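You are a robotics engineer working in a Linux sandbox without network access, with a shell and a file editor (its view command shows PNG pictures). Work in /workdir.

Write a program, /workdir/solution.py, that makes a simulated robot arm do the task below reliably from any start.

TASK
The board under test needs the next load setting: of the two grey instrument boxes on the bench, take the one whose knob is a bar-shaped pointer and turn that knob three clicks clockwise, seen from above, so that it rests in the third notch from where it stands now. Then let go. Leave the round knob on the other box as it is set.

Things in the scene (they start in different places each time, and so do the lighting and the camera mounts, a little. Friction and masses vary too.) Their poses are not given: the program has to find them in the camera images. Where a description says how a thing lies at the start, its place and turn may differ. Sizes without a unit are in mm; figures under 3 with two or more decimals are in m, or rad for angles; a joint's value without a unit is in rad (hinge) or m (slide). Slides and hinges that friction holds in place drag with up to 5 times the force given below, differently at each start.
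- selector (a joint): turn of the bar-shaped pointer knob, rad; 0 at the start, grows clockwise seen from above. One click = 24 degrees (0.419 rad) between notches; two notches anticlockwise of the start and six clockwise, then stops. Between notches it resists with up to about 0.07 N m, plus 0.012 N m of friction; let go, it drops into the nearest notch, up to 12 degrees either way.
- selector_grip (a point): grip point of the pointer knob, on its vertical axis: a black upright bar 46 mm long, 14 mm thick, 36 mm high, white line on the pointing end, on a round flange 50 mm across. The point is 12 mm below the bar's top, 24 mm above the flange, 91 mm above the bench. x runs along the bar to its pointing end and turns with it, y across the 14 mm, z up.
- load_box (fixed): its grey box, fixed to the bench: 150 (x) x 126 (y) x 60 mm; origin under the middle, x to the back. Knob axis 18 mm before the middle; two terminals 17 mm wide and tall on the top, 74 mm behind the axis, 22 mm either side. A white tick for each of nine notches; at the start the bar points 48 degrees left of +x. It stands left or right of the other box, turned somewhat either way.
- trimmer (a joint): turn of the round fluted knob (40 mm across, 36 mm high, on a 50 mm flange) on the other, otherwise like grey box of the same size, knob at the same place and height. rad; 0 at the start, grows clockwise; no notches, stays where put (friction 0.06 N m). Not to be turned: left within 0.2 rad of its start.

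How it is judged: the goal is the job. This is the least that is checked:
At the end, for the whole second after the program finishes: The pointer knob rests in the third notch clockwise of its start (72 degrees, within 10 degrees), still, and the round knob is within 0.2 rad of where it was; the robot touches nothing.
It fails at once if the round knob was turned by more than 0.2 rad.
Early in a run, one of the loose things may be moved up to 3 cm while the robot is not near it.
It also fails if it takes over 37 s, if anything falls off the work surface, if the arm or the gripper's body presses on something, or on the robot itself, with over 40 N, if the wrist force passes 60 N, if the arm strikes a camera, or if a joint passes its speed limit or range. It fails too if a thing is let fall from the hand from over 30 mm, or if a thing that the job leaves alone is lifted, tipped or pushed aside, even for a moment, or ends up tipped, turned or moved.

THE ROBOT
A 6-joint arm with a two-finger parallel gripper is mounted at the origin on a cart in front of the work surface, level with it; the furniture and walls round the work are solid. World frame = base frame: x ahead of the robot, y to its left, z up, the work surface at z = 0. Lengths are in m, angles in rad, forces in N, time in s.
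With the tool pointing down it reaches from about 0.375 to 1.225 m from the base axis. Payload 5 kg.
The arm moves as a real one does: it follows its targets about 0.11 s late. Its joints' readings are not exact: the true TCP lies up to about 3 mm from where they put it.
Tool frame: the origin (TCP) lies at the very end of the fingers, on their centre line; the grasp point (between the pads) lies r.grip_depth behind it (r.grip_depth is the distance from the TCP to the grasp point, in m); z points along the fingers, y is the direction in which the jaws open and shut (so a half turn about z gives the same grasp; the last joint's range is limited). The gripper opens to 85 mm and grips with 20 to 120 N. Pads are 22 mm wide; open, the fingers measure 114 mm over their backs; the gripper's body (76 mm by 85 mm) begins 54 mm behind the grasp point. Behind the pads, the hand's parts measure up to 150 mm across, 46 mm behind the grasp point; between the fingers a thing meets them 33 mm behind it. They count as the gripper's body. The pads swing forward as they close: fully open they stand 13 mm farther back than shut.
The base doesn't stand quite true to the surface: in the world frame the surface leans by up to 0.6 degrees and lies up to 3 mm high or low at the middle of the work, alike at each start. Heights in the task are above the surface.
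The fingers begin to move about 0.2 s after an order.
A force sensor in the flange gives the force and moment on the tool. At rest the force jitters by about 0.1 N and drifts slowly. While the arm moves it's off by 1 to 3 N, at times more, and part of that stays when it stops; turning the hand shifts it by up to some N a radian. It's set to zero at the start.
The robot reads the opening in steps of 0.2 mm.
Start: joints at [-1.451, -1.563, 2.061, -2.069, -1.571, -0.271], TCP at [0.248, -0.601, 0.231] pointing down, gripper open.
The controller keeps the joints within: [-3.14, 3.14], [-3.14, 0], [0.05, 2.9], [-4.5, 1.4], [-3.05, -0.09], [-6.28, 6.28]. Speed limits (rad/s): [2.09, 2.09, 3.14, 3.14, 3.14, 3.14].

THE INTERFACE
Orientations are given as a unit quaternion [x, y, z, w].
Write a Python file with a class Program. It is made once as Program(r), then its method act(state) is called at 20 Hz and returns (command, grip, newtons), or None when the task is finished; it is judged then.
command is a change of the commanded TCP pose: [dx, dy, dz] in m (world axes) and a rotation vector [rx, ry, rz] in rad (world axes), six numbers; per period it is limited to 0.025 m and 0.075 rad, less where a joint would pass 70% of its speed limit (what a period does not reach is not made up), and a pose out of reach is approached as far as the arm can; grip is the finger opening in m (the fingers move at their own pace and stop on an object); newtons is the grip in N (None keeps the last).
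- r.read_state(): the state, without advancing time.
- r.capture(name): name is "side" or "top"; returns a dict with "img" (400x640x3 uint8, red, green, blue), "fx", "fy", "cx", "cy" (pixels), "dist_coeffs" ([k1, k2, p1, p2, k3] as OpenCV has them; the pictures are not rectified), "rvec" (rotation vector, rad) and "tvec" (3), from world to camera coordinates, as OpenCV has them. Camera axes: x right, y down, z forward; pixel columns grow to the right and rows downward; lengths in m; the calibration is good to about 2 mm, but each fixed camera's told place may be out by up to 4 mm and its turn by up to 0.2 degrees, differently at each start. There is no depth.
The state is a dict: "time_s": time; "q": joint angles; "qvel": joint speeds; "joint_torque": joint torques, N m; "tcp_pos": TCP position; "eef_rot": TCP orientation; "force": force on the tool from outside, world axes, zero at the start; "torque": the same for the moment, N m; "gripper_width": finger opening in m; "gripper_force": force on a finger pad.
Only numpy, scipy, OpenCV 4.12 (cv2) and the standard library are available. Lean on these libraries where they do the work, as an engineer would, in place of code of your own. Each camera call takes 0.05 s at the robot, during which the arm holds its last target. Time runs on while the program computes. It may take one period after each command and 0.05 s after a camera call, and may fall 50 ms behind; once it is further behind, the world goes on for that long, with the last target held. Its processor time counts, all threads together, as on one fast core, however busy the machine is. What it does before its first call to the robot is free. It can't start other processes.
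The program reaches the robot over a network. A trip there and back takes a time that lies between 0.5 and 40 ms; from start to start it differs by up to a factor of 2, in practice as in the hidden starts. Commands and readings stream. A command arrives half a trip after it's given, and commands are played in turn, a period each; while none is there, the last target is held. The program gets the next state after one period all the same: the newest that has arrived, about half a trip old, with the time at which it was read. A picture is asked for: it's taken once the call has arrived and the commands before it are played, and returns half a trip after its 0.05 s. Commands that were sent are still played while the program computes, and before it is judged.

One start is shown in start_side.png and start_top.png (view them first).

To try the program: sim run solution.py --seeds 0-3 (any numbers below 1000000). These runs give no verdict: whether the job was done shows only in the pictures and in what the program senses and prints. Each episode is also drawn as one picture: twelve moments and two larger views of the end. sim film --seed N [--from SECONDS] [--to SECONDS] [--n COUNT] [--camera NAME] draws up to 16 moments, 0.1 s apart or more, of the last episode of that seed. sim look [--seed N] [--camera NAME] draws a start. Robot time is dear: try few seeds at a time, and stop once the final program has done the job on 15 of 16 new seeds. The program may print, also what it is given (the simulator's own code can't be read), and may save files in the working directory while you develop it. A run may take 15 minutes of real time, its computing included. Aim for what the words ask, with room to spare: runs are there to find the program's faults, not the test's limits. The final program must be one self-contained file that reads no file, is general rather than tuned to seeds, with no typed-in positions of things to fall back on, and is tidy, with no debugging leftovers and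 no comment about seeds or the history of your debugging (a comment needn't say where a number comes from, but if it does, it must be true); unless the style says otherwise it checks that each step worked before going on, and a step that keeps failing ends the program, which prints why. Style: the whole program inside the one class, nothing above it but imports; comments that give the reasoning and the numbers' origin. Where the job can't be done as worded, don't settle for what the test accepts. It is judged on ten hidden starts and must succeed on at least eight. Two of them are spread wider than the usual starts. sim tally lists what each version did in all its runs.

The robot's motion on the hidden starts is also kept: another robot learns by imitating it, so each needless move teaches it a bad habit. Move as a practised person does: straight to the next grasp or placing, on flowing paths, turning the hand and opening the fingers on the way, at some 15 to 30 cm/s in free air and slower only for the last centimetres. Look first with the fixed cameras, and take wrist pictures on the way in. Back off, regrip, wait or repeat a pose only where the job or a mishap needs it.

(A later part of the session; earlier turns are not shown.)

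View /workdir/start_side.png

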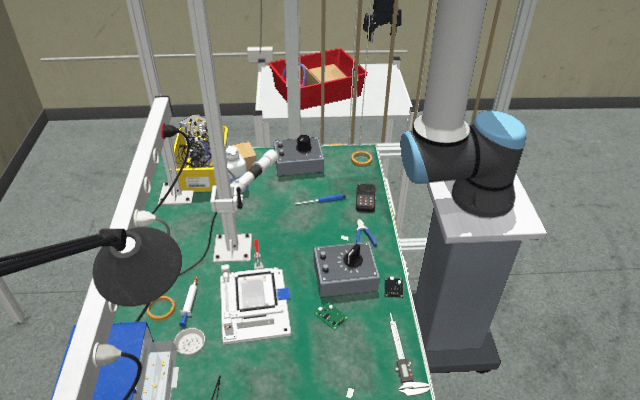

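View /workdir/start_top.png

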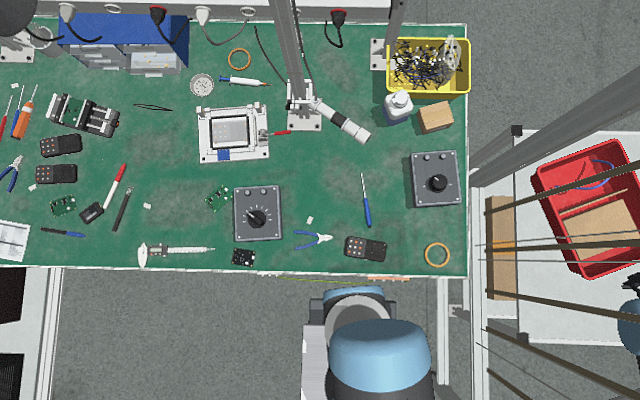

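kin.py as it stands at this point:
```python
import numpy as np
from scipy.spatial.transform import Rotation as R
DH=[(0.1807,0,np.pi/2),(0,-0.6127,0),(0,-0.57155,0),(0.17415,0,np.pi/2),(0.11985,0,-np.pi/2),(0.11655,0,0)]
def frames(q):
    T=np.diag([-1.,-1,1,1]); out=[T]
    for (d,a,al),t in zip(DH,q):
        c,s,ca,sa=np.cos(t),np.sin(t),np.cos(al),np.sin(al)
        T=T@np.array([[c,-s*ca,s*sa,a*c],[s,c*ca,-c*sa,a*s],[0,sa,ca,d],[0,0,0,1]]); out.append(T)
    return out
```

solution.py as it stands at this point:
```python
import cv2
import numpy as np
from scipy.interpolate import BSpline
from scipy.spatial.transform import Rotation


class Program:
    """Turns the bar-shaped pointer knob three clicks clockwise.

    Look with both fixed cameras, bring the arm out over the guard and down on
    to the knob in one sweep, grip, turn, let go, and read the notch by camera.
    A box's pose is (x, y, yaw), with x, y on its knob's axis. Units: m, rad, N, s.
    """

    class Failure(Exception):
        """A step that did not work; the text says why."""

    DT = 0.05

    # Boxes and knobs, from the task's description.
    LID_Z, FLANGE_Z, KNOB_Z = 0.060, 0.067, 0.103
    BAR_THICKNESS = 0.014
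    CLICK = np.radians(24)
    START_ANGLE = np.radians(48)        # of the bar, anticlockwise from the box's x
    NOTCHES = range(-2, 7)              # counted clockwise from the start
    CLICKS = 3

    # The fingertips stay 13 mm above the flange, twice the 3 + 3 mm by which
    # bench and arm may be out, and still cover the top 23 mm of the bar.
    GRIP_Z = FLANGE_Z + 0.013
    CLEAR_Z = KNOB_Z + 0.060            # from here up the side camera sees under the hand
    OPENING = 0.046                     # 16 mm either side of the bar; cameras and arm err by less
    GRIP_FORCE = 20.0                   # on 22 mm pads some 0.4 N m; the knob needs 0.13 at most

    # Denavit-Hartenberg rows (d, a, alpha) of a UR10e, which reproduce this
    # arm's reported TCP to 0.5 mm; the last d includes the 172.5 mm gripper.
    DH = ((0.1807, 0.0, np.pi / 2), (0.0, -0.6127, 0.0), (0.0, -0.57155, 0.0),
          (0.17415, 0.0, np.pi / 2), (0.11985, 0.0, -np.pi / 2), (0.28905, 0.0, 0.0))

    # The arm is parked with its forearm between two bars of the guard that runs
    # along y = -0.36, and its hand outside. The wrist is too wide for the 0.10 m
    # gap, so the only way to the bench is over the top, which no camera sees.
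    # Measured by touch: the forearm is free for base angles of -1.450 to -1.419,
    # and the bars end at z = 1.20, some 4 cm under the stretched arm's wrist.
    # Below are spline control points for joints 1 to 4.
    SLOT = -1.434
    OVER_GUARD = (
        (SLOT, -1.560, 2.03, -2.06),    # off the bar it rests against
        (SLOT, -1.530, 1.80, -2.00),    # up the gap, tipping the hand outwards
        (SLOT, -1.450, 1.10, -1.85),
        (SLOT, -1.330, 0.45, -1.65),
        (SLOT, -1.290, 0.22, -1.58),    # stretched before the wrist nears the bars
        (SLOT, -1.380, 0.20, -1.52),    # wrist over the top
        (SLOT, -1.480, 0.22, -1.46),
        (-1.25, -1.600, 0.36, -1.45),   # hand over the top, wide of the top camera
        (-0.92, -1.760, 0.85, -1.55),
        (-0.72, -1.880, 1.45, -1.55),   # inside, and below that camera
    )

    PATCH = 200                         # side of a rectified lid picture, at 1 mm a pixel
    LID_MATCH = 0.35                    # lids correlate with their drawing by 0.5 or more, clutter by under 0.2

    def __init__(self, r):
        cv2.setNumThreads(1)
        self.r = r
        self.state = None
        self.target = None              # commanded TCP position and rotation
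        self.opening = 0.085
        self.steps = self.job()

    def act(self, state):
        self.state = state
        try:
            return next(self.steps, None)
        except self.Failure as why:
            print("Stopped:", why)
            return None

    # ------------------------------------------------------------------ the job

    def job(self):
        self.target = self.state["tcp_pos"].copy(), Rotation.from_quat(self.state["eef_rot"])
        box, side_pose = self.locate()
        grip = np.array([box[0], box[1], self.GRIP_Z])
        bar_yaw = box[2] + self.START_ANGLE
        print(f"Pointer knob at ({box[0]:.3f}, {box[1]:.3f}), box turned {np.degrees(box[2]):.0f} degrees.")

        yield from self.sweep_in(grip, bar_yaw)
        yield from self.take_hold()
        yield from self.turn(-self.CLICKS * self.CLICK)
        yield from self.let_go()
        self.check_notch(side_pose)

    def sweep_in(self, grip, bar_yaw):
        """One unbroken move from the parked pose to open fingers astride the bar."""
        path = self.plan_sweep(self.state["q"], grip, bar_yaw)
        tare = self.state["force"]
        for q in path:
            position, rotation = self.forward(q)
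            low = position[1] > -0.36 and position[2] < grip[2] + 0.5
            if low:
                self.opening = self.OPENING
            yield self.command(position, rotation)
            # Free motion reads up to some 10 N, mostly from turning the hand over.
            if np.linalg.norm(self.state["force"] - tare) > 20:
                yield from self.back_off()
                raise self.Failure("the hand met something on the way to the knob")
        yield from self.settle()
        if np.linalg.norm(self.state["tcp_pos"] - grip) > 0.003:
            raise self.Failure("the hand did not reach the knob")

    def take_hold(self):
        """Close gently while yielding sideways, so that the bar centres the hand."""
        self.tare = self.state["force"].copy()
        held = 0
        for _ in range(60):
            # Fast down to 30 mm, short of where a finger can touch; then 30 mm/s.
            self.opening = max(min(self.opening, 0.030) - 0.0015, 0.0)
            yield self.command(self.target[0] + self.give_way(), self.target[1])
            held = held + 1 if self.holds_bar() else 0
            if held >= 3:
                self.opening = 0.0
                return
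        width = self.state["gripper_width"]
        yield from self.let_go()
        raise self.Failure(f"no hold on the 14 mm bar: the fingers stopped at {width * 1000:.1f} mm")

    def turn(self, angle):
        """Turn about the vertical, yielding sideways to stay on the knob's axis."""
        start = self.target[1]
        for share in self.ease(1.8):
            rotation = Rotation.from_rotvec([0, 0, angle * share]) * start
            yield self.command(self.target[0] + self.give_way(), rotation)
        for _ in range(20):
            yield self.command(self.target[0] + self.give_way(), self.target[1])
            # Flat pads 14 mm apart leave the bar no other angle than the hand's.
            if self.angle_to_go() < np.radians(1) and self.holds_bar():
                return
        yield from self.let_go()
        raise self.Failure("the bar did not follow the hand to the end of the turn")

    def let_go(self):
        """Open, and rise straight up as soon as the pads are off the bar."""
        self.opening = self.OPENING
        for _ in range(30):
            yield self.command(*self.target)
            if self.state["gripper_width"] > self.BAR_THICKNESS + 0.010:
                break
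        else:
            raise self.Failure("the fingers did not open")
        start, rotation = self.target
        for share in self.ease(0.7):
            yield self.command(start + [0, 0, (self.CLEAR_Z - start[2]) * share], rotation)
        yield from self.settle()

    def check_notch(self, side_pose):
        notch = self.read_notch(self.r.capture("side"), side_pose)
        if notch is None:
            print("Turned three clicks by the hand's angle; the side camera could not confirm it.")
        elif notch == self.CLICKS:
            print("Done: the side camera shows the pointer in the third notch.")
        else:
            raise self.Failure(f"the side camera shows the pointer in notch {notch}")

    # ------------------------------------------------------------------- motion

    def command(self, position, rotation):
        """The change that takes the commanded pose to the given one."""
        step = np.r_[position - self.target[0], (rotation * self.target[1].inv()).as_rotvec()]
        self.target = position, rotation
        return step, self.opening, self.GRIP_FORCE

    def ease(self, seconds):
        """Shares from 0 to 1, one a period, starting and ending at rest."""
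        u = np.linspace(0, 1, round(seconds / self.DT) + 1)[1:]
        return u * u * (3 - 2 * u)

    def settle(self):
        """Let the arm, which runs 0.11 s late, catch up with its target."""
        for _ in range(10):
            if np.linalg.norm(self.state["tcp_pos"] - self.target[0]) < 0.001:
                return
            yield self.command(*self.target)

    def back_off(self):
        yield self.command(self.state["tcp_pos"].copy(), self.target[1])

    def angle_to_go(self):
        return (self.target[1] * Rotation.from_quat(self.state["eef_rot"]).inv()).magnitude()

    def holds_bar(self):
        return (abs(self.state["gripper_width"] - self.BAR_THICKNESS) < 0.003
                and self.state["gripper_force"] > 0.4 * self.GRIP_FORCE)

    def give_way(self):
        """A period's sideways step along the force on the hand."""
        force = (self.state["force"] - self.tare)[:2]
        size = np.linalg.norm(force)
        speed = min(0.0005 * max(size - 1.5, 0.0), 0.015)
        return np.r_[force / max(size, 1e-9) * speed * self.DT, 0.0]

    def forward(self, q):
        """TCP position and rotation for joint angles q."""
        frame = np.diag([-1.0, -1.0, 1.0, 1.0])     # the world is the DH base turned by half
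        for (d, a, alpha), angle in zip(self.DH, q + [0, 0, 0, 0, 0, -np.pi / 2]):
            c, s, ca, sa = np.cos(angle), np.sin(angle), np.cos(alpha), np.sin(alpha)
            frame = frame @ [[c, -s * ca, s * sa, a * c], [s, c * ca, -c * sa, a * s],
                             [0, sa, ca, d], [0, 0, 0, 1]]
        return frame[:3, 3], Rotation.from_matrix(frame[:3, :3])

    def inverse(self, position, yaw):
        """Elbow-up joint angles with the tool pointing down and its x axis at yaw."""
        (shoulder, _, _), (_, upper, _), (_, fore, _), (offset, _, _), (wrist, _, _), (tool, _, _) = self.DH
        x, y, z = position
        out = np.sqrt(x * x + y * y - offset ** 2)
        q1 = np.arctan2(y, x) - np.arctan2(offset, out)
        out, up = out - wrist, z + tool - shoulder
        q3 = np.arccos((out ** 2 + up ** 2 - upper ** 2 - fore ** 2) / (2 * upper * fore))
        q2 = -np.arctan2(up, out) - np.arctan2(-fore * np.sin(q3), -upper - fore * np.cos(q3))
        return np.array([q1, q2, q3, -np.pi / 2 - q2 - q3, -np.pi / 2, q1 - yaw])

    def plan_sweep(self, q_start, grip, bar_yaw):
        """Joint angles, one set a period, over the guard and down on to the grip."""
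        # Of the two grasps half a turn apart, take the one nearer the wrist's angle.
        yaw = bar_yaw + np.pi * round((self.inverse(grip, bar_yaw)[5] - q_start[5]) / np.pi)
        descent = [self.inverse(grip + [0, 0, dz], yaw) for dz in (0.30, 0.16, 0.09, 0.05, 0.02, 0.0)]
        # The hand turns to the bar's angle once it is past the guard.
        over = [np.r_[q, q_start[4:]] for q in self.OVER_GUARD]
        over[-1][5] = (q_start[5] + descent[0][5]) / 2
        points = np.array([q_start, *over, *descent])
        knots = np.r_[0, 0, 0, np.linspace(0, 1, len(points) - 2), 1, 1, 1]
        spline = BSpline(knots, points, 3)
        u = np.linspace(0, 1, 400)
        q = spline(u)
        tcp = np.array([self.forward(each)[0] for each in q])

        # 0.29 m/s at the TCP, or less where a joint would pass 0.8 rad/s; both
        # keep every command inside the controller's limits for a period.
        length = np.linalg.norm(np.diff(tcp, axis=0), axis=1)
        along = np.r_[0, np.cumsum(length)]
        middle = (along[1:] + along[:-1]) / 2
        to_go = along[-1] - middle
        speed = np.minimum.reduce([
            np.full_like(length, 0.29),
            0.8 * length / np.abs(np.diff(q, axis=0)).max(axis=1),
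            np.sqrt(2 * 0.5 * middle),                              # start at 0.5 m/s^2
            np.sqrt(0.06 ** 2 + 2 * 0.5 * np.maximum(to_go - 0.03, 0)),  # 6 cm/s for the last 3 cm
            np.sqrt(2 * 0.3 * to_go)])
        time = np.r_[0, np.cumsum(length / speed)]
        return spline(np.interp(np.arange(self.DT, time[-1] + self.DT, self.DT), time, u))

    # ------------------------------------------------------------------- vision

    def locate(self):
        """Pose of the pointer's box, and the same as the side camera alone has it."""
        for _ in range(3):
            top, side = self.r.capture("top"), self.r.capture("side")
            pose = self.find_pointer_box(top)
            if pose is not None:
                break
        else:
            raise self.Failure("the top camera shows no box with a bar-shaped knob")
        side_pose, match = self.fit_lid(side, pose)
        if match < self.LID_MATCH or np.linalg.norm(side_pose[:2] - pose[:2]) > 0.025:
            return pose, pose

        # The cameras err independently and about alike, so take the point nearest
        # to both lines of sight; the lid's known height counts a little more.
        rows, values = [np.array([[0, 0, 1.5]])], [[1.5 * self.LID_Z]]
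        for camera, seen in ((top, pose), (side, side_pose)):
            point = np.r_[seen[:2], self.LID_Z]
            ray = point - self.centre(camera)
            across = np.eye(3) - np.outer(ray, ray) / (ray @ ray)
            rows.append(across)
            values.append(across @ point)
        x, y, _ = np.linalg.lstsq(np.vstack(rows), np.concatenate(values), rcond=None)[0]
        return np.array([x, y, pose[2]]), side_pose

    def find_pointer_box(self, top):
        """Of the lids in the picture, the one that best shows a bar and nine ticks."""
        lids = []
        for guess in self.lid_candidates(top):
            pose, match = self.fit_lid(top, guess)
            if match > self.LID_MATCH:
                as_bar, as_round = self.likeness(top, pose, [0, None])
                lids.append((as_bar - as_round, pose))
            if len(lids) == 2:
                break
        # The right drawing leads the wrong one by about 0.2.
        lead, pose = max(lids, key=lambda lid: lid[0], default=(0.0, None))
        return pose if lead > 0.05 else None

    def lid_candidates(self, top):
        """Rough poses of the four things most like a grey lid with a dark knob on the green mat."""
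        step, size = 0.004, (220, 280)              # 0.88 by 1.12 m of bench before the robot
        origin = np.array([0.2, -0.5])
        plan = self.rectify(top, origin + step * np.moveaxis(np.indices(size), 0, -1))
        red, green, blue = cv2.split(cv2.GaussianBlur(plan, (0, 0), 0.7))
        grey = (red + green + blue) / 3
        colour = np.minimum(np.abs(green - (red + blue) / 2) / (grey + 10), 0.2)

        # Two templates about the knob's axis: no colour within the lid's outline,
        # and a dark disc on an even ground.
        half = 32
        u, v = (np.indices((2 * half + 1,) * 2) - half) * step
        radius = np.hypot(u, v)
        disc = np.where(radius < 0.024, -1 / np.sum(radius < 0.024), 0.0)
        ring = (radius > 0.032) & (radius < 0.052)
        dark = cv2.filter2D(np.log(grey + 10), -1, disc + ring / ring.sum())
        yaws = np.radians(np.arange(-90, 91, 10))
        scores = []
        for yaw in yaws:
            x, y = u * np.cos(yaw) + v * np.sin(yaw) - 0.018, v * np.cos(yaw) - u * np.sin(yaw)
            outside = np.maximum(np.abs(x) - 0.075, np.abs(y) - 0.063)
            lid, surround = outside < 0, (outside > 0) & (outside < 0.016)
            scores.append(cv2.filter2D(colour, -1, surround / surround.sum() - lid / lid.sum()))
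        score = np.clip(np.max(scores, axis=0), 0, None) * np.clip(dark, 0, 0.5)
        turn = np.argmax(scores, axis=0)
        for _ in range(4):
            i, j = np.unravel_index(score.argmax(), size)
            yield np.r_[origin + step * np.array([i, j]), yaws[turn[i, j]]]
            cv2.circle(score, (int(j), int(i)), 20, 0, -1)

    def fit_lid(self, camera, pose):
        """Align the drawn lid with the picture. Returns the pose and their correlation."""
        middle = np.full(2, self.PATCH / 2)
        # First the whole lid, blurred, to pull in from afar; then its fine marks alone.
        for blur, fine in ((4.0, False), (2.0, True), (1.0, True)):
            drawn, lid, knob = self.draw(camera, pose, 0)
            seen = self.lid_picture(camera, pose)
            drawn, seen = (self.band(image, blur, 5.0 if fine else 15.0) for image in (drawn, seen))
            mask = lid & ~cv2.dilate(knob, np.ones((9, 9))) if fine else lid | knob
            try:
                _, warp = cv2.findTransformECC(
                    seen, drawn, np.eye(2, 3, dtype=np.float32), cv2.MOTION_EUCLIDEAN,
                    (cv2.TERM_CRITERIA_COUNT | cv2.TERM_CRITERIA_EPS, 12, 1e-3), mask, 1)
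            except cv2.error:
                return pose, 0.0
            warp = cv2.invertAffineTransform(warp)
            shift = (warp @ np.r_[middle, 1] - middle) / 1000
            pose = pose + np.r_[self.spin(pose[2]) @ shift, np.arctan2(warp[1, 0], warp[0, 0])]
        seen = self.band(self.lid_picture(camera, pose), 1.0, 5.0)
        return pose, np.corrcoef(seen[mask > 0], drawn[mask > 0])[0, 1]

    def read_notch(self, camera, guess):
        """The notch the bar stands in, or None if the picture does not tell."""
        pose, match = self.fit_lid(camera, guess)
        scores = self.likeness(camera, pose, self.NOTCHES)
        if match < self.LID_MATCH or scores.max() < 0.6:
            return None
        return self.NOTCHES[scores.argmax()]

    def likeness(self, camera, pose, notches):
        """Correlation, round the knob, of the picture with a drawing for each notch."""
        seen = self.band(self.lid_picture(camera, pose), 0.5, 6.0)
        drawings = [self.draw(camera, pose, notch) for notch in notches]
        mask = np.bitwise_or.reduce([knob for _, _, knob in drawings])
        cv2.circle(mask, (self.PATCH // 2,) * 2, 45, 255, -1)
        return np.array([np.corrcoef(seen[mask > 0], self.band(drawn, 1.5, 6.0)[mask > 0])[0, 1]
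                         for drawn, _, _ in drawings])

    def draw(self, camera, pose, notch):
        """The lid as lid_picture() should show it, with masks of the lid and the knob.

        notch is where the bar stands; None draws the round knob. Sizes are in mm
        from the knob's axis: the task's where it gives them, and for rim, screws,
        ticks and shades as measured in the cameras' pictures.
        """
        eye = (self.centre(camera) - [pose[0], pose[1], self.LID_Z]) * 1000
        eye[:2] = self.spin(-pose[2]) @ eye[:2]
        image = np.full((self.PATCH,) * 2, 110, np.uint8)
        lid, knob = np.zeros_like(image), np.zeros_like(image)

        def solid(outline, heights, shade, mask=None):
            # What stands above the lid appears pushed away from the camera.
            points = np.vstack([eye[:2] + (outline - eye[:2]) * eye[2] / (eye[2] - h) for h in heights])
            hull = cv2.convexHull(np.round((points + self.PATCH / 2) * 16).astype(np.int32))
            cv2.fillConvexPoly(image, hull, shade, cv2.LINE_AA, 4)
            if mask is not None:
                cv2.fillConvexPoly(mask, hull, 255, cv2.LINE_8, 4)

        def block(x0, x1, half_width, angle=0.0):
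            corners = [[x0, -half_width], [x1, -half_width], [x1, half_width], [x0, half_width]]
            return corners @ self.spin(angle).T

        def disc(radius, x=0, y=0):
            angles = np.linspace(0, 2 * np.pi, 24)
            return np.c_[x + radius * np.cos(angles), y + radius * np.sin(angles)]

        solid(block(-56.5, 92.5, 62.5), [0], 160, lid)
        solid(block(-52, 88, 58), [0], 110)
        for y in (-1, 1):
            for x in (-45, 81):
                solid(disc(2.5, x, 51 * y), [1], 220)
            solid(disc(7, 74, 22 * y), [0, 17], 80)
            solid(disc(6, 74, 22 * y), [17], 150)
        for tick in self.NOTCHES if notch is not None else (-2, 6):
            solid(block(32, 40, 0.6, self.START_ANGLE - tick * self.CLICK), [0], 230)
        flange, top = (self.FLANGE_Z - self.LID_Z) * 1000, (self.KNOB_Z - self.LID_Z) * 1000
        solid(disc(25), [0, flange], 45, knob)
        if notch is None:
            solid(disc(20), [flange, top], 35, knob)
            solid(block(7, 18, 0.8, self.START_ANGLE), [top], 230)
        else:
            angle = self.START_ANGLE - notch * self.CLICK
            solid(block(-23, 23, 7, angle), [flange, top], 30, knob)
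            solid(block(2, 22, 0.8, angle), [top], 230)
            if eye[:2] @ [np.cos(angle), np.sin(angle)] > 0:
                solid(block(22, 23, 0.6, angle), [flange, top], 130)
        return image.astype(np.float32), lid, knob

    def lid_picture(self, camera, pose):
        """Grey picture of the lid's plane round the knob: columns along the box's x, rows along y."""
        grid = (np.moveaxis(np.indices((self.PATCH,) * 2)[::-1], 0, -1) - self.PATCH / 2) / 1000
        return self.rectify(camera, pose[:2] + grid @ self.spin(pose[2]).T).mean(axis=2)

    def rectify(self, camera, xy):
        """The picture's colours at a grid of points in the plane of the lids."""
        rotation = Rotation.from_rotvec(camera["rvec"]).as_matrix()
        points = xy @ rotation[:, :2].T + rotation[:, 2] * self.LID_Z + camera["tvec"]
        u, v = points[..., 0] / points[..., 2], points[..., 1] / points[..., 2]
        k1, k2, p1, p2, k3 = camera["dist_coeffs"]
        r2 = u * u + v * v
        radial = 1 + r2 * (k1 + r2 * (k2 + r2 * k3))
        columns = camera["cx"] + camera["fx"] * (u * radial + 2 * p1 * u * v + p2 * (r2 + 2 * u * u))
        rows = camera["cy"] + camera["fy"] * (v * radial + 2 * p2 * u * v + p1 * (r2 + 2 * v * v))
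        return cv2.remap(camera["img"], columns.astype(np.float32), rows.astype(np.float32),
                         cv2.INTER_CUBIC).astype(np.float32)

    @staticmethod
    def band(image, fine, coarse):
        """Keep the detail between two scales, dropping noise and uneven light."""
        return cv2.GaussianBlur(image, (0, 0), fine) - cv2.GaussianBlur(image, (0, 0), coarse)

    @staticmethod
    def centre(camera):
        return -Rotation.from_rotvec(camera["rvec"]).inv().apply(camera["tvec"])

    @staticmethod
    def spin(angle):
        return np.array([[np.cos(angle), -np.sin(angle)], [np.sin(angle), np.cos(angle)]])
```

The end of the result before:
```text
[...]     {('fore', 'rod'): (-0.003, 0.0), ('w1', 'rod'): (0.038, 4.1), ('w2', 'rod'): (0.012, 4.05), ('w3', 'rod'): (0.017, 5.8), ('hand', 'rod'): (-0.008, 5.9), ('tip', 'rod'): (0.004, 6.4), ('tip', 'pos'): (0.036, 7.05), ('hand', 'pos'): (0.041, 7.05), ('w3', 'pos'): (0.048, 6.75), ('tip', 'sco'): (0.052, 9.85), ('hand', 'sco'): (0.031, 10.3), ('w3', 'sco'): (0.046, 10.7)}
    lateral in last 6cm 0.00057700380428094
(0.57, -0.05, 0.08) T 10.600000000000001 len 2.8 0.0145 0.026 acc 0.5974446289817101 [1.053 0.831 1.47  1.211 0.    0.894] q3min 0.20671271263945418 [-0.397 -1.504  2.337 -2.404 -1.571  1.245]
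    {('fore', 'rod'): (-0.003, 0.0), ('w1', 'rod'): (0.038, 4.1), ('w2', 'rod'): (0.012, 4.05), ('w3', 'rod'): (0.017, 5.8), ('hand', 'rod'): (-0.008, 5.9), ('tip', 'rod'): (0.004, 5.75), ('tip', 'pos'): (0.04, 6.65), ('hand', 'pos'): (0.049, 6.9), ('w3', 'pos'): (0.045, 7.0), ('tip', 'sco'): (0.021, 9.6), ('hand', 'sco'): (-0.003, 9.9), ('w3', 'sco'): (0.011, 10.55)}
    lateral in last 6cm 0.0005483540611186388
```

```bash
cd /workdir; cat > opt.py <<'E'
import os; os.environ['OMP_NUM_THREADS']='1'
import numpy as np
from kin import DH; from solution import Program
from scipy.interpolate import BSpline; from scipy.optimize import least_squares
np.set_printoptions(precision=3,suppress=True,linewidth=200)
p=Program(None); q0=np.array([-1.45044,-1.56324,2.06144,-2.0688,-1.5708,-.271])
def fr(Q):
    T=np.tile(np.diag([-1.,-1,1,1]),(len(Q),1,1)); o=[T]
    for (d,a,al),t in zip(DH,Q.T):
        c,s,ca,sa=np.cos(t),np.sin(t),np.cos(al),np.sin(al); z=0*c
        T=T@np.array([[c,-s*ca,s*sa,a*c],[s,c*ca,-c*sa,a*s],[z,z+sa,z+ca,z+d],[z,z,z,z+1]]).transpose(2,0,1); o.append(T)
    return o
t=np.linspace(0,1,9)[:,None,None]
def vd(a,b,r,x,y,z0,z1,R):
    A=a+(b-a)*t; return np.sqrt((A[...,0]-x)**2+(A[...,1]-y)**2+(A[...,2]-np.clip(A[...,2],z0,z1))**2).min(0)-r-R
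def wall(a,b,r):
    A=a+(b-a)*t; return np.sqrt((A[...,0]-np.clip(A[...,0],.151,.58))**2+(A[...,1]+.362)**2+np.maximum(A[...,2]-1.2,0)**2).min(0)-r-.005
def clear(Q):
    F=fr(Q); P=[f[:,:3,3] for f in F]; lat=F[1][:,:3,2]*-1
    lat=np.c_[-np.sin(Q[:,0]),np.cos(Q[:,0]),0*Q[:,0]]; d5=(P[5]-P[4])/.11985; z=F[6][:,:3,2]
    C=dict(w1=(P[3]+.009*lat,P[3]+.169*lat,.046),w2=(P[4]-.02*d5,P[5]+.01*d5,.046),w3=(P[5]-.02*z,P[6]+.05*z,.05),hand=(P[6]+.1*z,P[6]+.12*z,.075))
    o={}
    for n,c in C.items():
        o[n,'wall']=wall(*c); o[n,'post']=vd(*c,.585,-.345,-1,1.25,.03); o[n,'cam']=vd(*c,.3,.095,1.39,2,.06)
    return o,P[6]+.1725*z
if __name__=='__main__':
  print({k:v for k,v in clear(np.array([[-1.436,-1.49,.535,-1.569,-1.57,-.271]]))[0].items()})
  G=[(.56,-.2,.08),(.44,-.21,.08),(.47,.28,.08),(.55,.13,.08),(.5,-.1,.08)]
  X0=np.array(p.OVER_GUARD+((-.7,-1.95,1.9,-1.6),)); X0[7:,1]-=.1
  NS=7
  def unpack(x):
    X=X0.copy(); X[1:,1:]=x[:3*(len(X)-1)].reshape(-1,3); X[NS:,0]=x[3*(len(X)-1):]; return X
  u=np.linspace(0,1,260)
  def path(X,g):
    des=[p.inverse(np.array(g)+[0,0,dz],0) for dz in (.26,.15,.09,.05,.02,0)]
    pts=np.array([q0,*[np.r_[x,q0[4:]] for x in X],*des]); k=np.r_[0,0,0,np.linspace(0,1,len(pts)-2),1,1,1]
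    return BSpline(k,pts,3)(u)
  def res(x,show=False):
    X=unpack(x); r=[]
    for g in G:
        Q=path(X,g); o,tcp=clear(Q); hi=np.clip((tcp[:,2]-.15)/.4,0,1)
        for (n,m),d in o.items():
            want={'cam':.09,'post':.04+.05*hi,'wall':(.04 if n in('w1','w2') else .05+.025*hi)}[m]
            r.append(20*np.maximum(want-d,0))
        r.append(20*np.maximum(.21-Q[:,2],0))
        dl=np.linalg.norm(np.diff(tcp,axis=0),axis=1)+1e-6; r.append(np.sqrt(dl)*.6)
        tan=np.diff(tcp,axis=0)/dl[:,None]; r.append((.1*np.diff(tan,axis=0)/np.sqrt(dl[1:,None]+.002)).ravel())
        tq=np.diff(Q[:,:4],axis=0)/dl[:,None]; r.append((.025*np.diff(tq,axis=0)/np.sqrt(dl[1:,None]+.002)).ravel())
        if show: print(g,dl.sum().round(2),{k:round(float(d.min()),3) for k,d in o.items() if d.min()<.12})
    return np.concatenate(r)
  s=least_squares(res,np.r_[X0[1:,1:].ravel(),X0[NS:,0]],max_nfev=60); res(s.x,True); print(unpack(s.x))
E
time python opt.py
```

```text
{('w1', 'wall'): array([0.007]), ('w1', 'post'): array([0.291]), ('w1', 'cam'): array([0.369]), ('w2', 'wall'): array([-0.004]), ('w2', 'post'): array([0.285]), ('w2', 'cam'): array([0.361]), ('w3', 'wall'): array([0.106]), ('w3', 'post'): array([0.294]), ('w3', 'cam'): array([0.396]), ('hand', 'wall'): array([0.156]), ('hand', 'post'): array([0.308]), ('hand', 'cam'): array([0.576])}
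(0.56, -0.2, 0.08) 3.42 {('w1', 'wall'): 0.036, ('w1', 'post'): 0.088, ('w1', 'cam'): 0.084, ('w2', 'wall'): 0.029, ('w2', 'post'): 0.062, ('w2', 'cam'): 0.076, ('w3', 'wall'): 0.074, ('w3', 'post'): 0.065, ('w3', 'cam'): 0.074, ('hand', 'wall'): 0.035, ('hand', 'post'): 0.04}
(0.44, -0.21, 0.08) 3.38 {('w1', 'wall'): 0.036, ('w1', 'post'): 0.088, ('w1', 'cam'): 0.084, ('w2', 'wall'): 0.029, ('w2', 'post'): 0.106, ('w2', 'cam'): 0.076, ('w3', 'wall'): 0.074, ('w3', 'post'): 0.11, ('w3', 'cam'): 0.074, ('hand', 'wall'): 0.035, ('hand', 'post'): 0.078}
(0.47, 0.28, 0.08) 3.37 {('w1', 'wall'): 0.036, ('w1', 'post'): 0.088, ('w1', 'cam'): 0.084, ('w2', 'wall'): 0.029, ('w2', 'cam'): 0.076, ('w3', 'wall'): 0.074, ('w3', 'cam'): 0.074, ('hand', 'wall'): 0.035, ('hand', 'post'): 0.078}
(0.55, 0.13, 0.08) 3.33 {('w1', 'wall'): 0.036, ('w1', 'post'): 0.088, ('w1', 'cam'): 0.084, ('w2', 'wall'): 0.029, ('w2', 'cam'): 0.076, ('w3', 'wall'): 0.074, ('w3', 'cam'): 0.074, ('hand', 'wall'): 0.035, ('hand', 'post'): 0.078}
(0.5, -0.1, 0.08) 3.33 {('w1', 'wall'): 0.036, ('w1', 'post'): 0.088, ('w1', 'cam'): 0.084, ('w2', 'wall'): 0.029, ('w2', 'cam'): 0.076, ('w3', 'wall'): 0.074, ('w3', 'cam'): 0.074, ('hand', 'wall'): 0.035, ('hand', 'post'): 0.078}
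[[-1.434 -1.56   2.03  -2.06 ]
 [-1.434 -1.555  1.922 -1.974]
 [-1.434 -1.447  1.438 -1.291]
 [-1.434 -1.027  0.535  0.029]
 [-1.434 -1.291  0.125 -0.284]
 [-1.434 -1.432  0.296 -1.17 ]
 [-1.434 -1.447  0.389 -1.339]
 [-1.57  -1.303  0.02  -3.201]
 [-0.46  -2.03   1.061 -0.508]
 [-0.628 -1.548  1.962 -0.073]
 [-0.278 -1.736  1.816 -0.987]]

real	0m31.478s
user	0m27.158s
sys	0m3.593s
```

```bash
cd /workdir; python - <<'E'
s=open('opt.py').read()
s=s.replace("X0=np.array(p.OVER_GUARD+((-.7,-1.95,1.9,-1.6),)); X0[7:,1]-=.1","""X0=np.array([(-1.434,-1.560,2.03,-2.06),(-1.434,-1.52,1.8,-1.95),(-1.434,-1.40,1.1,-1.6),(-1.434,-1.24,.42,-1.4),(-1.434,-1.27,.2,-1.3),(-1.434,-1.39,.2,-1.3),(-1.434,-1.52,.22,-1.4),
   (-1.25,-1.68,.33,-1.4),(-.95,-1.86,.7,-1.3),(-.72,-1.98,1.25,-1.35),(-.62,-2.0,1.75,-1.5)])""")
s=s.replace("(.04 if n in('w1','w2') else .05+.025*hi)","(.033 if n in('w1','w2') else .035+.04*hi)").replace("'cam':.09","'cam':.08")
s=s.replace("s=least_squares(res,np.r_[X0[1:,1:].ravel(),X0[NS:,0]],max_nfev=60)","x0=np.r_[X0[1:,1:].ravel(),X0[NS:,0]]; res(x0,True); s=least_squares(lambda x:np.r_[res(x),1.0*(x-x0)],x0,bounds=(x0-.3,x0+.3),max_nfev=60)").replace("0,1,260","0,1,400")
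open('opt.py','w').write(s)
E
python opt.py
```

```text
{('w1', 'wall'): array([0.007]), ('w1', 'post'): array([0.291]), ('w1', 'cam'): array([0.369]), ('w2', 'wall'): array([-0.004]), ('w2', 'post'): array([0.285]), ('w2', 'cam'): array([0.361]), ('w3', 'wall'): array([0.106]), ('w3', 'post'): array([0.294]), ('w3', 'cam'): array([0.396]), ('hand', 'wall'): array([0.156]), ('hand', 'post'): array([0.308]), ('hand', 'cam'): array([0.576])}
(0.56, -0.2, 0.08) 2.82 {('w1', 'wall'): 0.035, ('w1', 'cam'): 0.051, ('w2', 'wall'): 0.016, ('w2', 'post'): 0.062, ('w2', 'cam'): 0.032, ('w3', 'wall'): 0.105, ('w3', 'post'): 0.065, ('w3', 'cam'): 0.025, ('hand', 'wall'): 0.072, ('hand', 'post'): 0.04}
(0.44, -0.21, 0.08) 2.81 {('w1', 'wall'): 0.035, ('w1', 'cam'): 0.051, ('w2', 'wall'): 0.016, ('w2', 'post'): 0.108, ('w2', 'cam'): 0.032, ('w3', 'wall'): 0.094, ('w3', 'post'): 0.112, ('w3', 'cam'): 0.025, ('hand', 'wall'): 0.069, ('hand', 'post'): 0.086}
(0.47, 0.28, 0.08) 2.99 {('w1', 'wall'): 0.035, ('w1', 'cam'): 0.051, ('w2', 'wall'): 0.016, ('w2', 'cam'): 0.032, ('w3', 'wall'): 0.106, ('w3', 'cam'): 0.025, ('hand', 'wall'): 0.072}
(0.55, 0.13, 0.08) 2.9 {('w1', 'wall'): 0.035, ('w1', 'cam'): 0.051, ('w2', 'wall'): 0.016, ('w2', 'cam'): 0.032, ('w3', 'wall'): 0.106, ('w3', 'cam'): 0.025, ('hand', 'wall'): 0.072}
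(0.5, -0.1, 0.08) 2.81 {('w1', 'wall'): 0.035, ('w1', 'cam'): 0.051, ('w2', 'wall'): 0.016, ('w2', 'cam'): 0.032, ('w3', 'wall'): 0.106, ('w3', 'cam'): 0.025, ('hand', 'wall'): 0.072}
(0.56, -0.2, 0.08) 2.97 {('w1', 'wall'): 0.036, ('w1', 'cam'): 0.071, ('w2', 'wall'): 0.019, ('w2', 'post'): 0.062, ('w2', 'cam'): 0.064, ('w3', 'wall'): 0.103, ('w3', 'post'): 0.065, ('w3', 'cam'): 0.067, ('hand', 'wall'): 0.051, ('hand', 'post'): 0.04}
(0.44, -0.21, 0.08) 2.95 {('w1', 'wall'): 0.036, ('w1', 'cam'): 0.071, ('w2', 'wall'): 0.019, ('w2', 'post'): 0.109, ('w2', 'cam'): 0.064, ('w3', 'wall'): 0.095, ('w3', 'post'): 0.115, ('w3', 'cam'): 0.067, ('hand', 'wall'): 0.051, ('hand', 'post'): 0.09}
(0.47, 0.28, 0.08) 3.1 {('w1', 'wall'): 0.036, ('w1', 'cam'): 0.071, ('w2', 'wall'): 0.019, ('w2', 'cam'): 0.064, ('w3', 'wall'): 0.103, ('w3', 'cam'): 0.067, ('hand', 'wall'): 0.051}
(0.55, 0.13, 0.08) 3.0 {('w1', 'wall'): 0.036, ('w1', 'cam'): 0.071, ('w2', 'wall'): 0.019, ('w2', 'cam'): 0.064, ('w3', 'wall'): 0.103, ('w3', 'cam'): 0.067, ('hand', 'wall'): 0.051}
(0.5, -0.1, 0.08) 2.93 {('w1', 'wall'): 0.036, ('w1', 'cam'): 0.071, ('w2', 'wall'): 0.019, ('w2', 'cam'): 0.064, ('w3', 'wall'): 0.103, ('w3', 'cam'): 0.067, ('hand', 'wall'): 0.051}
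[[-1.434 -1.56   2.03  -2.06 ]
 [-1.434 -1.538  1.888 -1.986]
 [-1.434 -1.312  1.282 -1.503]
 [-1.434 -1.009  0.504 -1.1  ]
 [-1.434 -1.275  0.138 -1.   ]
 [-1.434 -1.469  0.279 -1.339]
 [-1.434 -1.47   0.283 -1.562]
 [-1.55  -1.513  0.1   -1.7  ]
 [-1.25  -2.12   1.    -1.   ]
 [-0.942 -1.943  1.55  -1.05 ]
 [-0.423 -2.052  1.921 -1.404]]
```

```bash
cd /workdir; python - <<'E'
s=open('opt.py').read()
s=s.replace("(.033 if n in('w1','w2') else .035+.04*hi)","(.03 if n in('w1','w2') else .035+.025*hi)").replace("'cam':.08","'cam':.06").replace(".04+.05*hi",".04+.03*hi")
s=s.replace("X=unpack(x); r=[]","X=unpack(x); r=[2*np.diff(X[1:],3,axis=0).ravel(),50*np.minimum(np.diff(X[:,0]),0)]").replace("1.0*(x-x0)",".5*(x-x0)").replace("r.append(20*np.maximum(want","r.append(40*np.maximum(want").replace("x0-.3,x0+.3","x0-.5,x0+.5").replace("res(x0,True); ","")
open('opt.py','w').write(s)
E
python opt.py
```

```text
{('w1', 'wall'): array([0.007]), ('w1', 'post'): array([0.291]), ('w1', 'cam'): array([0.369]), ('w2', 'wall'): array([-0.004]), ('w2', 'post'): array([0.285]), ('w2', 'cam'): array([0.361]), ('w3', 'wall'): array([0.106]), ('w3', 'post'): array([0.294]), ('w3', 'cam'): array([0.396]), ('hand', 'wall'): array([0.156]), ('hand', 'post'): array([0.308]), ('hand', 'cam'): array([0.576])}
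(0.56, -0.2, 0.08) 2.79 {('w1', 'wall'): 0.036, ('w1', 'cam'): 0.068, ('w2', 'wall'): 0.022, ('w2', 'post'): 0.062, ('w2', 'cam'): 0.059, ('w3', 'wall'): 0.075, ('w3', 'post'): 0.065, ('w3', 'cam'): 0.059, ('hand', 'wall'): 0.059, ('hand', 'post'): 0.04}
(0.44, -0.21, 0.08) 2.77 {('w1', 'wall'): 0.036, ('w1', 'cam'): 0.068, ('w2', 'wall'): 0.022, ('w2', 'post'): 0.109, ('w2', 'cam'): 0.059, ('w3', 'wall'): 0.075, ('w3', 'post'): 0.115, ('w3', 'cam'): 0.059, ('hand', 'wall'): 0.059, ('hand', 'post'): 0.09}
(0.47, 0.28, 0.08) 2.84 {('w1', 'wall'): 0.036, ('w1', 'cam'): 0.068, ('w2', 'wall'): 0.022, ('w2', 'cam'): 0.059, ('w3', 'wall'): 0.075, ('w3', 'cam'): 0.059, ('hand', 'wall'): 0.059}
(0.55, 0.13, 0.08) 2.79 {('w1', 'wall'): 0.036, ('w1', 'cam'): 0.068, ('w2', 'wall'): 0.022, ('w2', 'cam'): 0.059, ('w3', 'wall'): 0.075, ('w3', 'cam'): 0.059, ('hand', 'wall'): 0.059}
(0.5, -0.1, 0.08) 2.75 {('w1', 'wall'): 0.036, ('w1', 'cam'): 0.068, ('w2', 'wall'): 0.022, ('w2', 'cam'): 0.059, ('w3', 'wall'): 0.075, ('w3', 'cam'): 0.059, ('hand', 'wall'): 0.059}
[[-1.434 -1.56   2.03  -2.06 ]
 [-1.434 -1.525  1.837 -1.954]
 [-1.434 -1.195  0.939 -1.283]
 [-1.434 -1.11   0.396 -0.9  ]
 [-1.434 -1.247  0.188 -0.8  ]
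 [-1.434 -1.417  0.217 -1.012]
 [-1.434 -1.477  0.26  -1.323]
 [-1.434 -1.619  0.332 -1.445]
 [-1.363 -1.836  0.556 -1.342]
 [-1.061 -2.004  1.035 -1.16 ]
 [-0.419 -2.122  1.786 -1.   ]]
```

```bash
cd /workdir; python - <<'E'
s=open('opt.py').read()
s=s.replace("        pts=np.array([q0,*[np.r_[x,q0[4:]] for x in X],*des]); ","        pts=np.array([q0,*[np.r_[x,q0[4:]] for x in X],*des]); pts[len(X),0]=(pts[len(X)-1,0]+3*des[0][0])/4; ")
s=s.replace("r.append(20*np.maximum(.21-Q[:,2],0))","r.append(20*np.maximum(.21-Q[:,2],0)); r.append(20*np.maximum(Q[:,1]+1.24,0))")
s=s.replace("2*np.diff(X[1:],3,axis=0).ravel()","2*np.diff(X[1:,1:],3,axis=0).ravel(),2*np.diff(X[1:-1,0],3)")
s=s.replace("print(unpack(s.x))","print(unpack(s.x)); np.save('X.npy',unpack(s.x))")
open('opt.py','w').write(s)
E
python opt.py
```

```text
{('w1', 'wall'): array([0.007]), ('w1', 'post'): array([0.291]), ('w1', 'cam'): array([0.369]), ('w2', 'wall'): array([-0.004]), ('w2', 'post'): array([0.285]), ('w2', 'cam'): array([0.361]), ('w3', 'wall'): array([0.106]), ('w3', 'post'): array([0.294]), ('w3', 'cam'): array([0.396]), ('hand', 'wall'): array([0.156]), ('hand', 'post'): array([0.308]), ('hand', 'cam'): array([0.576])}
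(0.56, -0.2, 0.08) 2.76 {('w1', 'wall'): 0.036, ('w1', 'cam'): 0.068, ('w2', 'wall'): 0.022, ('w2', 'post'): 0.062, ('w2', 'cam'): 0.059, ('w3', 'wall'): 0.074, ('w3', 'post'): 0.065, ('w3', 'cam'): 0.059, ('hand', 'wall'): 0.059, ('hand', 'post'): 0.04}
(0.44, -0.21, 0.08) 2.73 {('w1', 'wall'): 0.036, ('w1', 'cam'): 0.068, ('w2', 'wall'): 0.022, ('w2', 'post'): 0.109, ('w2', 'cam'): 0.059, ('w3', 'wall'): 0.074, ('w3', 'post'): 0.115, ('w3', 'cam'): 0.059, ('hand', 'wall'): 0.059, ('hand', 'post'): 0.09}
(0.47, 0.28, 0.08) 2.77 {('w1', 'wall'): 0.036, ('w1', 'cam'): 0.068, ('w2', 'wall'): 0.022, ('w2', 'cam'): 0.059, ('w3', 'wall'): 0.074, ('w3', 'cam'): 0.059, ('hand', 'wall'): 0.059}
(0.55, 0.13, 0.08) 2.74 {('w1', 'wall'): 0.036, ('w1', 'cam'): 0.068, ('w2', 'wall'): 0.022, ('w2', 'cam'): 0.059, ('w3', 'wall'): 0.074, ('w3', 'cam'): 0.059, ('hand', 'wall'): 0.059}
(0.5, -0.1, 0.08) 2.72 {('w1', 'wall'): 0.036, ('w1', 'cam'): 0.068, ('w2', 'wall'): 0.022, ('w2', 'cam'): 0.059, ('w3', 'wall'): 0.074, ('w3', 'cam'): 0.059, ('hand', 'wall'): 0.059}
[[-1.434 -1.56   2.03  -2.06 ]
 [-1.434 -1.568  1.896 -1.988]
 [-1.434 -1.343  1.001 -1.291]
 [-1.434 -1.225  0.433 -0.9  ]
 [-1.434 -1.244  0.191 -0.8  ]
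 [-1.434 -1.407  0.213 -0.986]
 [-1.434 -1.472  0.261 -1.298]
 [-1.434 -1.596  0.324 -1.448]
 [-1.372 -1.81   0.518 -1.37 ]
 [-1.22  -2.007  0.957 -1.189]
 [-0.25  -2.138  1.694 -1.   ]]
```

```bash
cd /workdir; python - <<'E'
s=open('solution.py').read()
def rep(a,b):
    global s
    assert a in s,a
    s=s.replace(a,b)
a=s.index("        (SLOT, -1.560"); b=s.index("    )\n\n    PATCH")
s=s[:a]+'''        (SLOT, -1.560, 2.03, -2.06),    # off the bar it rests against
        (SLOT, -1.550, 1.85, -1.95),    # up the gap, hand hanging down
        (SLOT, -1.350, 1.00, -1.29),
        (SLOT, -1.225, 0.43, -0.90),
        (SLOT, -1.245, 0.19, -0.80),    # stretched before the wrist nears the bars
        (SLOT, -1.405, 0.21, -0.99),    # wrist over the top
        (SLOT, -1.475, 0.26, -1.30),    # hand tipped outwards to follow it
        (SLOT, -1.595, 0.32, -1.45),
        (-1.37, -1.810, 0.52, -1.37),   # down between the guard and the top camera
        (-1.22, -2.005, 0.96, -1.19),
        (-1.22, -2.120, 1.70, -1.05),   # its base angle is bent towards the knob
'''+s[b:]
rep('''        # The hand turns to the bar's angle once it is past the guard.
        over = [np.r_[q, q_start[4:]] for q in self.OVER_GUARD]
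        over[-1][5] = (q_start[5] + descent[0][5]) / 2
''','''        # Once past the guard, the base swings to the knob and the hand turns to the bar.
        over = np.array([np.r_[q, q_start[4:]] for q in self.OVER_GUARD])
        over[-1, [0, 5]] += 0.75 * (descent[0] - over[-1])[[0, 5]]
''')
rep("(0.30, 0.16, 0.09","(0.26, 0.15, 0.09")
rep('''            position, rotation = self.forward(q)
            low = position[1] > -0.36 and position[2] < grip[2] + 0.5
            if low:
                self.opening = self.OPENING
            yield self.command(position, rotation)
''','''            yield self.command(*self.forward(q))
''')
rep("self.opening = 0.085","self.opening = self.OPENING")
rep("np.linspace(0, 1, 400)","np.linspace(0, 1, 600)")
open('solution.py','w').write(s)
E
python tp.py
cat > dbg.sh <<'E'
# builds dbg.py: the solution with a logger wrapped round it
sed 's/^class Program:/class Base:/' solution.py > dbg.py
cat >> dbg.py <<'F'

import pickle,time
class Program(Base):
    def __init__(s,r):
        super().__init__(r); s.log=[]; s.pics=[]
    def act(s,st):
        c=super().act(st); g=s.steps
        while getattr(g,'gi_yieldfrom',None) is not None: g=g.gi_yieldfrom
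        s.log.append((st,c,g.__name__,s.target[0].copy()))
        if c is None: pickle.dump((s.log,s.r.capture('side')),open('/workdir/logs/%d.pkl'%time.time_ns(),'wb'))
        return c
F
E
mkdir -p logs
cat > sl.py <<'E'
import pickle,glob,sys,numpy as np
from scipy.spatial.transform import Rotation as R
np.set_printoptions(precision=2,suppress=True,linewidth=200)
for f in sorted(glob.glob('logs/*.pkl'))[-int(sys.argv[1]):]:
    L,_=pickle.load(open(f,'rb')); print(f); ref=None
    for i,(st,c,n,t) in enumerate(L):
        if n=='sweep_in':
            if len(sys.argv)>2 and i%8==0: print(round(st['time_s'],2),st['q'].round(3).tolist(),st['joint_torque'][:3],st['force'])
            continue
        if ref is None: ref=t
        M=R.from_quat(st['eef_rot']).as_matrix()
        print('%.2f %-9s w%.1f gf%.1f yaw%.1f'%(st['time_s'],n,st['gripper_width']*1e3,st['gripper_force'],np.degrees(np.arctan2(M[1,0],M[0,0]))),(st['tcp_pos']-ref)*1e3,st['force'],'%.3f'%st['torque'][2])
E
```

```text
(0.5, -0.21, 0.08) T 10.05 len 2.64 0.0145 0.043 acc 0.7377175949358292 [0.309 0.735 1.016 1.346 0.    0.605] q3min 0.20578310124441748 [-0.725 -1.553  2.39  -2.407 -1.571 -1.525]
    {('fore', 'rod'): (-0.003, 0.0), ('w1', 'rod'): (0.04, 3.45), ('w2', 'rod'): (0.022, 3.3), ('w3', 'rod'): (0.077, 3.9), ('hand', 'rod'): (0.08, 8.2), ('w1', 'cam'): (0.068, 5.05), ('w2', 'cam'): (0.06, 5.1), ('w3', 'cam'): (0.062, 5.25), ('tip', 'rod'): (0.075, 5.3), ('hand', 'pos'): (0.048, 8.7), ('w2', 'pos'): (0.07, 8.6), ('w3', 'pos'): (0.076, 8.65), ('tip', 'pos'): (0.068, 8.65)}
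    lateral in last 6cm 0.0004731451823937194
      0.0 [-1.449 -1.563  2.059 -2.068 -1.571 -0.271] [ 0.249 -0.602  0.232] [ 0.061 -0.504  0.521] 0.03
      0.5 [-1.435 -1.548  1.927 -1.991 -1.571 -0.271] [ 0.264 -0.647  0.298] [ 0.074 -0.54   0.582] 0.28
      1.0 [-1.434 -1.499  1.653 -1.792 -1.571 -0.271] [ 0.275 -0.717  0.424] [ 0.083 -0.603  0.704] 0.29
      1.5 [-1.434 -1.429  1.337 -1.553 -1.571 -0.271] [ 0.281 -0.765  0.56 ] [ 0.089 -0.649  0.84 ] 0.29
      2.0 [-1.434 -1.348  0.983 -1.288 -1.571 -0.271] [ 0.283 -0.781  0.704] [ 0.091 -0.663  0.982] 0.29
      2.5 [-1.434 -1.267  0.601 -1.021 -1.571 -0.271] [ 0.28  -0.754  0.846] [ 0.086 -0.626  1.119] 0.29
      3.0 [-1.434 -1.244  0.296 -0.853 -1.571 -0.271] [ 0.27  -0.682  0.971] [ 0.072 -0.525  1.225] 0.29
      3.5 [-1.434 -1.332  0.206 -0.912 -1.571 -0.271] [ 0.258 -0.598  1.088] [ 0.053 -0.387  1.292] 0.29
      4.0 [-1.434 -1.456  0.245 -1.196 -1.571 -0.271] [ 0.25  -0.538  1.219] [ 0.037 -0.269  1.324] 0.29
      4.5 [-1.425 -1.599  0.335 -1.409 -1.571 -0.271] [ 0.24  -0.437  1.315] [ 0.022 -0.153  1.338] 0.29
      5.0 [-1.358 -1.801  0.552 -1.357 -1.571 -0.271] [ 0.244 -0.306  1.275] [ 0.009 -0.04   1.32 ] 0.29
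      5.5 [-1.256 -1.938  0.835 -1.25  -1.571 -0.32 ] [ 0.267 -0.257  1.142] [ 0.012 -0.036  1.263] 0.29
      6.0 [-1.148 -2.011  1.087 -1.177 -1.571 -0.495] [ 0.296 -0.233  1.002] [ 0.034 -0.076  1.191] 0.29
      6.5 [-1.037 -2.052  1.325 -1.14  -1.571 -0.743] [ 0.324 -0.206  0.862] [ 0.073 -0.123  1.104] 0.29
      7.0 [-0.928 -2.062  1.556 -1.165 -1.571 -1.01 ] [ 0.355 -0.183  0.722] [ 0.127 -0.169  0.998] 0.29
      7.5 [-0.836 -2.022  1.769 -1.303 -1.571 -1.242] [ 0.399 -0.182  0.585] [ 0.192 -0.212  0.875] 0.29
      8.0 [-0.772 -1.934  1.95  -1.553 -1.571 -1.405] [ 0.454 -0.199  0.452] [ 0.253 -0.247  0.745] 0.29
      8.5 [-0.731 -1.82   2.122 -1.867 -1.571 -1.508] [ 0.498 -0.213  0.315] [ 0.294 -0.263  0.604] 0.29
      9.0 [-0.725 -1.694  2.299 -2.176 -1.571 -1.525] [ 0.501 -0.211  0.175] [ 0.296 -0.262  0.464] 0.25
      9.5 [-0.725 -1.594  2.369 -2.345 -1.571 -1.525] [ 0.5   -0.21   0.105] [ 0.295 -0.261  0.394] 0.06
      10.0 [-0.725 -1.553  2.39  -2.407 -1.571 -1.525] [ 0.5  -0.21  0.08] [ 0.295 -0.261  0.369] 0.01
(0.43, -0.2, 0.08) T 10.0 len 2.62 0.0145 0.041 acc 0.7377175949358292 [0.309 0.795 1.016 1.346 0.    0.549] q3min 0.20578310124441748 [-0.811 -1.678  2.505 -2.398 -1.571  0.83 ]
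    {('fore', 'rod'): (-0.003, 0.0), ('w1', 'rod'): (0.04, 3.45), ('w2', 'rod'): (0.022, 3.3), ('w3', 'rod'): (0.077, 3.9), ('hand', 'rod'): (0.081, 4.05), ('w1', 'cam'): (0.068, 5.05), ('w2', 'cam'): (0.06, 5.1), ('w3', 'cam'): (0.062, 5.2), ('tip', 'rod'): (0.076, 5.3)}
    lateral in last 6cm 0.0005489532343851966
(0.56, -0.2, 0.08) T 10.15 len 2.66 0.0145 0.041 acc 0.7377175949358292 [0.309 0.675 1.016 1.346 0.    0.215] q3min 0.20578310124441748 [-0.64  -1.469  2.297 -2.399 -1.571 -0.74 ]
    {('fore', 'rod'): (-0.003, 0.0), ('w1', 'rod'): (0.04, 3.45), ('w2', 'rod'): (0.022, 3.3), ('w3', 'rod'): (0.077, 3.9), ('hand', 'rod'): (0.081, 4.05), ('w1', 'cam'): (0.068, 5.05), ('w2', 'cam'): (0.06, 5.1), ('w3', 'cam'): (0.062, 5.25), ('tip', 'rod'): (0.076, 5.35), ('hand', 'pos'): (0.035, 8.75), ('w2', 'pos'): (0.061, 8.6), ('w3', 'pos'): (0.064, 8.65), ('tip', 'pos'): (0.055, 8.75)}
    lateral in last 6cm 0.0004712581658951054
(0.43, 0.32, 0.08) T 10.600000000000001 len 2.8 0.0145 0.041 acc 0.7377175949358292 [0.723 0.743 1.016 1.346 0.    0.104] q3min 0.20578310124441748 [ 0.309 -1.564  2.401 -2.407 -1.571 -0.491]
    {('fore', 'rod'): (-0.003, 0.0), ('w1', 'rod'): (0.04, 3.45), ('w2', 'rod'): (0.022, 3.3), ('w3', 'rod'): (0.077, 3.9), ('hand', 'rod'): (0.081, 4.05), ('w1', 'cam'): (0.068, 5.05), ('w2', 'cam'): (0.06, 5.15), ('w3', 'cam'): (0.06, 5.4), ('tip', 'rod'): (0.077, 5.3)}
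    lateral in last 6cm 0.0006063951357703767
      0.0 [-1.449 -1.563  2.059 -2.068 -1.571 -0.271] [ 0.249 -0.602  0.232] [ 0.061 -0.504  0.521] 0.03
      0.5 [-1.435 -1.548  1.927 -1.991 -1.571 -0.271] [ 0.264 -0.647  0.298] [ 0.074 -0.54   0.582] 0.28
      1.0 [-1.434 -1.499  1.653 -1.792 -1.571 -0.271] [ 0.275 -0.717  0.424] [ 0.083 -0.603  0.704] 0.29
      1.5 [-1.434 -1.429  1.337 -1.553 -1.571 -0.271] [ 0.281 -0.765  0.56 ] [ 0.089 -0.649  0.84 ] 0.29
      2.0 [-1.434 -1.348  0.983 -1.288 -1.571 -0.271] [ 0.283 -0.781  0.704] [ 0.091 -0.663  0.982] 0.29
      2.5 [-1.434 -1.267  0.601 -1.021 -1.571 -0.271] [ 0.28  -0.754  0.846] [ 0.086 -0.626  1.119] 0.29
      3.0 [-1.434 -1.244  0.296 -0.853 -1.571 -0.271] [ 0.27  -0.682  0.971] [ 0.072 -0.525  1.225] 0.29
      3.5 [-1.434 -1.332  0.206 -0.912 -1.571 -0.271] [ 0.258 -0.598  1.088] [ 0.053 -0.387  1.292] 0.29
      4.0 [-1.434 -1.456  0.245 -1.196 -1.571 -0.271] [ 0.25  -0.538  1.219] [ 0.037 -0.269  1.324] 0.29
      4.5 [-1.425 -1.599  0.335 -1.409 -1.571 -0.271] [ 0.24  -0.437  1.315] [ 0.022 -0.153  1.338] 0.29
      5.0 [-1.358 -1.801  0.552 -1.357 -1.571 -0.271] [ 0.244 -0.306  1.275] [ 0.009 -0.04   1.32 ] 0.29
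      5.5 [-1.223 -1.935  0.826 -1.253 -1.571 -0.279] [ 0.275 -0.248  1.147] [ 0.013 -0.035  1.265] 0.29
      6.0 [-1.01  -2.002  1.049 -1.186 -1.571 -0.304] [ 0.324 -0.188  1.024] [ 0.04  -0.064  1.203] 0.29
      6.5 [-0.762 -2.041  1.243 -1.148 -1.571 -0.338] [ 0.365 -0.108  0.911] [ 0.088 -0.084  1.136] 0.29
      7.0 [-0.505 -2.061  1.426 -1.141 -1.571 -0.374] [ 0.389 -0.016  0.802] [ 0.15  -0.083  1.06 ] 0.29
      7.5 [-0.251 -2.059  1.606 -1.184 -1.571 -0.411] [0.397 0.078 0.692] [ 0.219 -0.056  0.972] 0.29
      8.0 [-0.022 -2.022  1.783 -1.314 -1.571 -0.444] [0.407 0.165 0.576] [ 0.288 -0.006  0.867] 0.29
      8.5 [ 0.158 -1.945  1.949 -1.542 -1.571 -0.469] [0.425 0.244 0.456] [0.343 0.055 0.749] 0.29
      9.0 [ 0.282 -1.841  2.116 -1.838 -1.571 -0.487] [0.436 0.308 0.326] [0.371 0.107 0.616] 0.29
      9.5 [ 0.309 -1.719  2.297 -2.149 -1.571 -0.491] [0.431 0.32  0.185] [0.37  0.118 0.474] 0.26
      10.0 [ 0.309 -1.61   2.377 -2.338 -1.571 -0.491] [0.43  0.32  0.107] [0.369 0.118 0.396] 0.06
      10.5 [ 0.309 -1.565  2.4   -2.406 -1.571 -0.491] [0.43 0.32 0.08] [0.369 0.118 0.37 ] 0.02
(0.57, 0.12, 0.08) T 10.350000000000001 len 2.73 0.0145 0.041 acc 0.7377175949358292 [0.522 0.685 1.016 1.346 0.    0.035] q3min 0.20578310124441748 [-0.096 -1.488  2.319 -2.402 -1.571 -0.196]
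    {('fore', 'rod'): (-0.003, 0.0), ('w1', 'rod'): (0.04, 3.45), ('w2', 'rod'): (0.022, 3.3), ('w3', 'rod'): (0.077, 3.9), ('hand', 'rod'): (0.081, 4.05), ('w1', 'cam'): (0.068, 5.05), ('w2', 'cam'): (0.06, 5.15), ('w3', 'cam'): (0.061, 5.25), ('tip', 'rod'): (0.076, 5.3), ('tip', 'sco'): (0.052, 9.35), ('hand', 'sco'): (0.031, 9.75), ('w3', 'sco'): (0.046, 10.15)}
    lateral in last 6cm 0.0005856396368812966
(0.57, -0.05, 0.08) T 10.200000000000001 len 2.68 0.0145 0.041 acc 0.7377175949358292 [0.387 0.712 1.016 1.346 0.    0.713] q3min 0.20578310124441748 [-0.397 -1.504  2.337 -2.404 -1.571  1.245]
    {('fore', 'rod'): (-0.003, 0.0), ('w1', 'rod'): (0.04, 3.45), ('w2', 'rod'): (0.022, 3.3), ('w3', 'rod'): (0.077, 3.9), ('hand', 'rod'): (0.081, 4.05), ('w1', 'cam'): (0.068, 5.05), ('w2', 'cam'): (0.06, 5.1), ('w3', 'cam'): (0.062, 5.35), ('tip', 'rod'): (0.076, 5.25), ('tip', 'sco'): (0.021, 9.2), ('w3', 'sco'): (0.011, 10.15), ('hand', 'sco'): (-0.003, 9.5)}
    lateral in last 6cm 0.0005433853082374984
```

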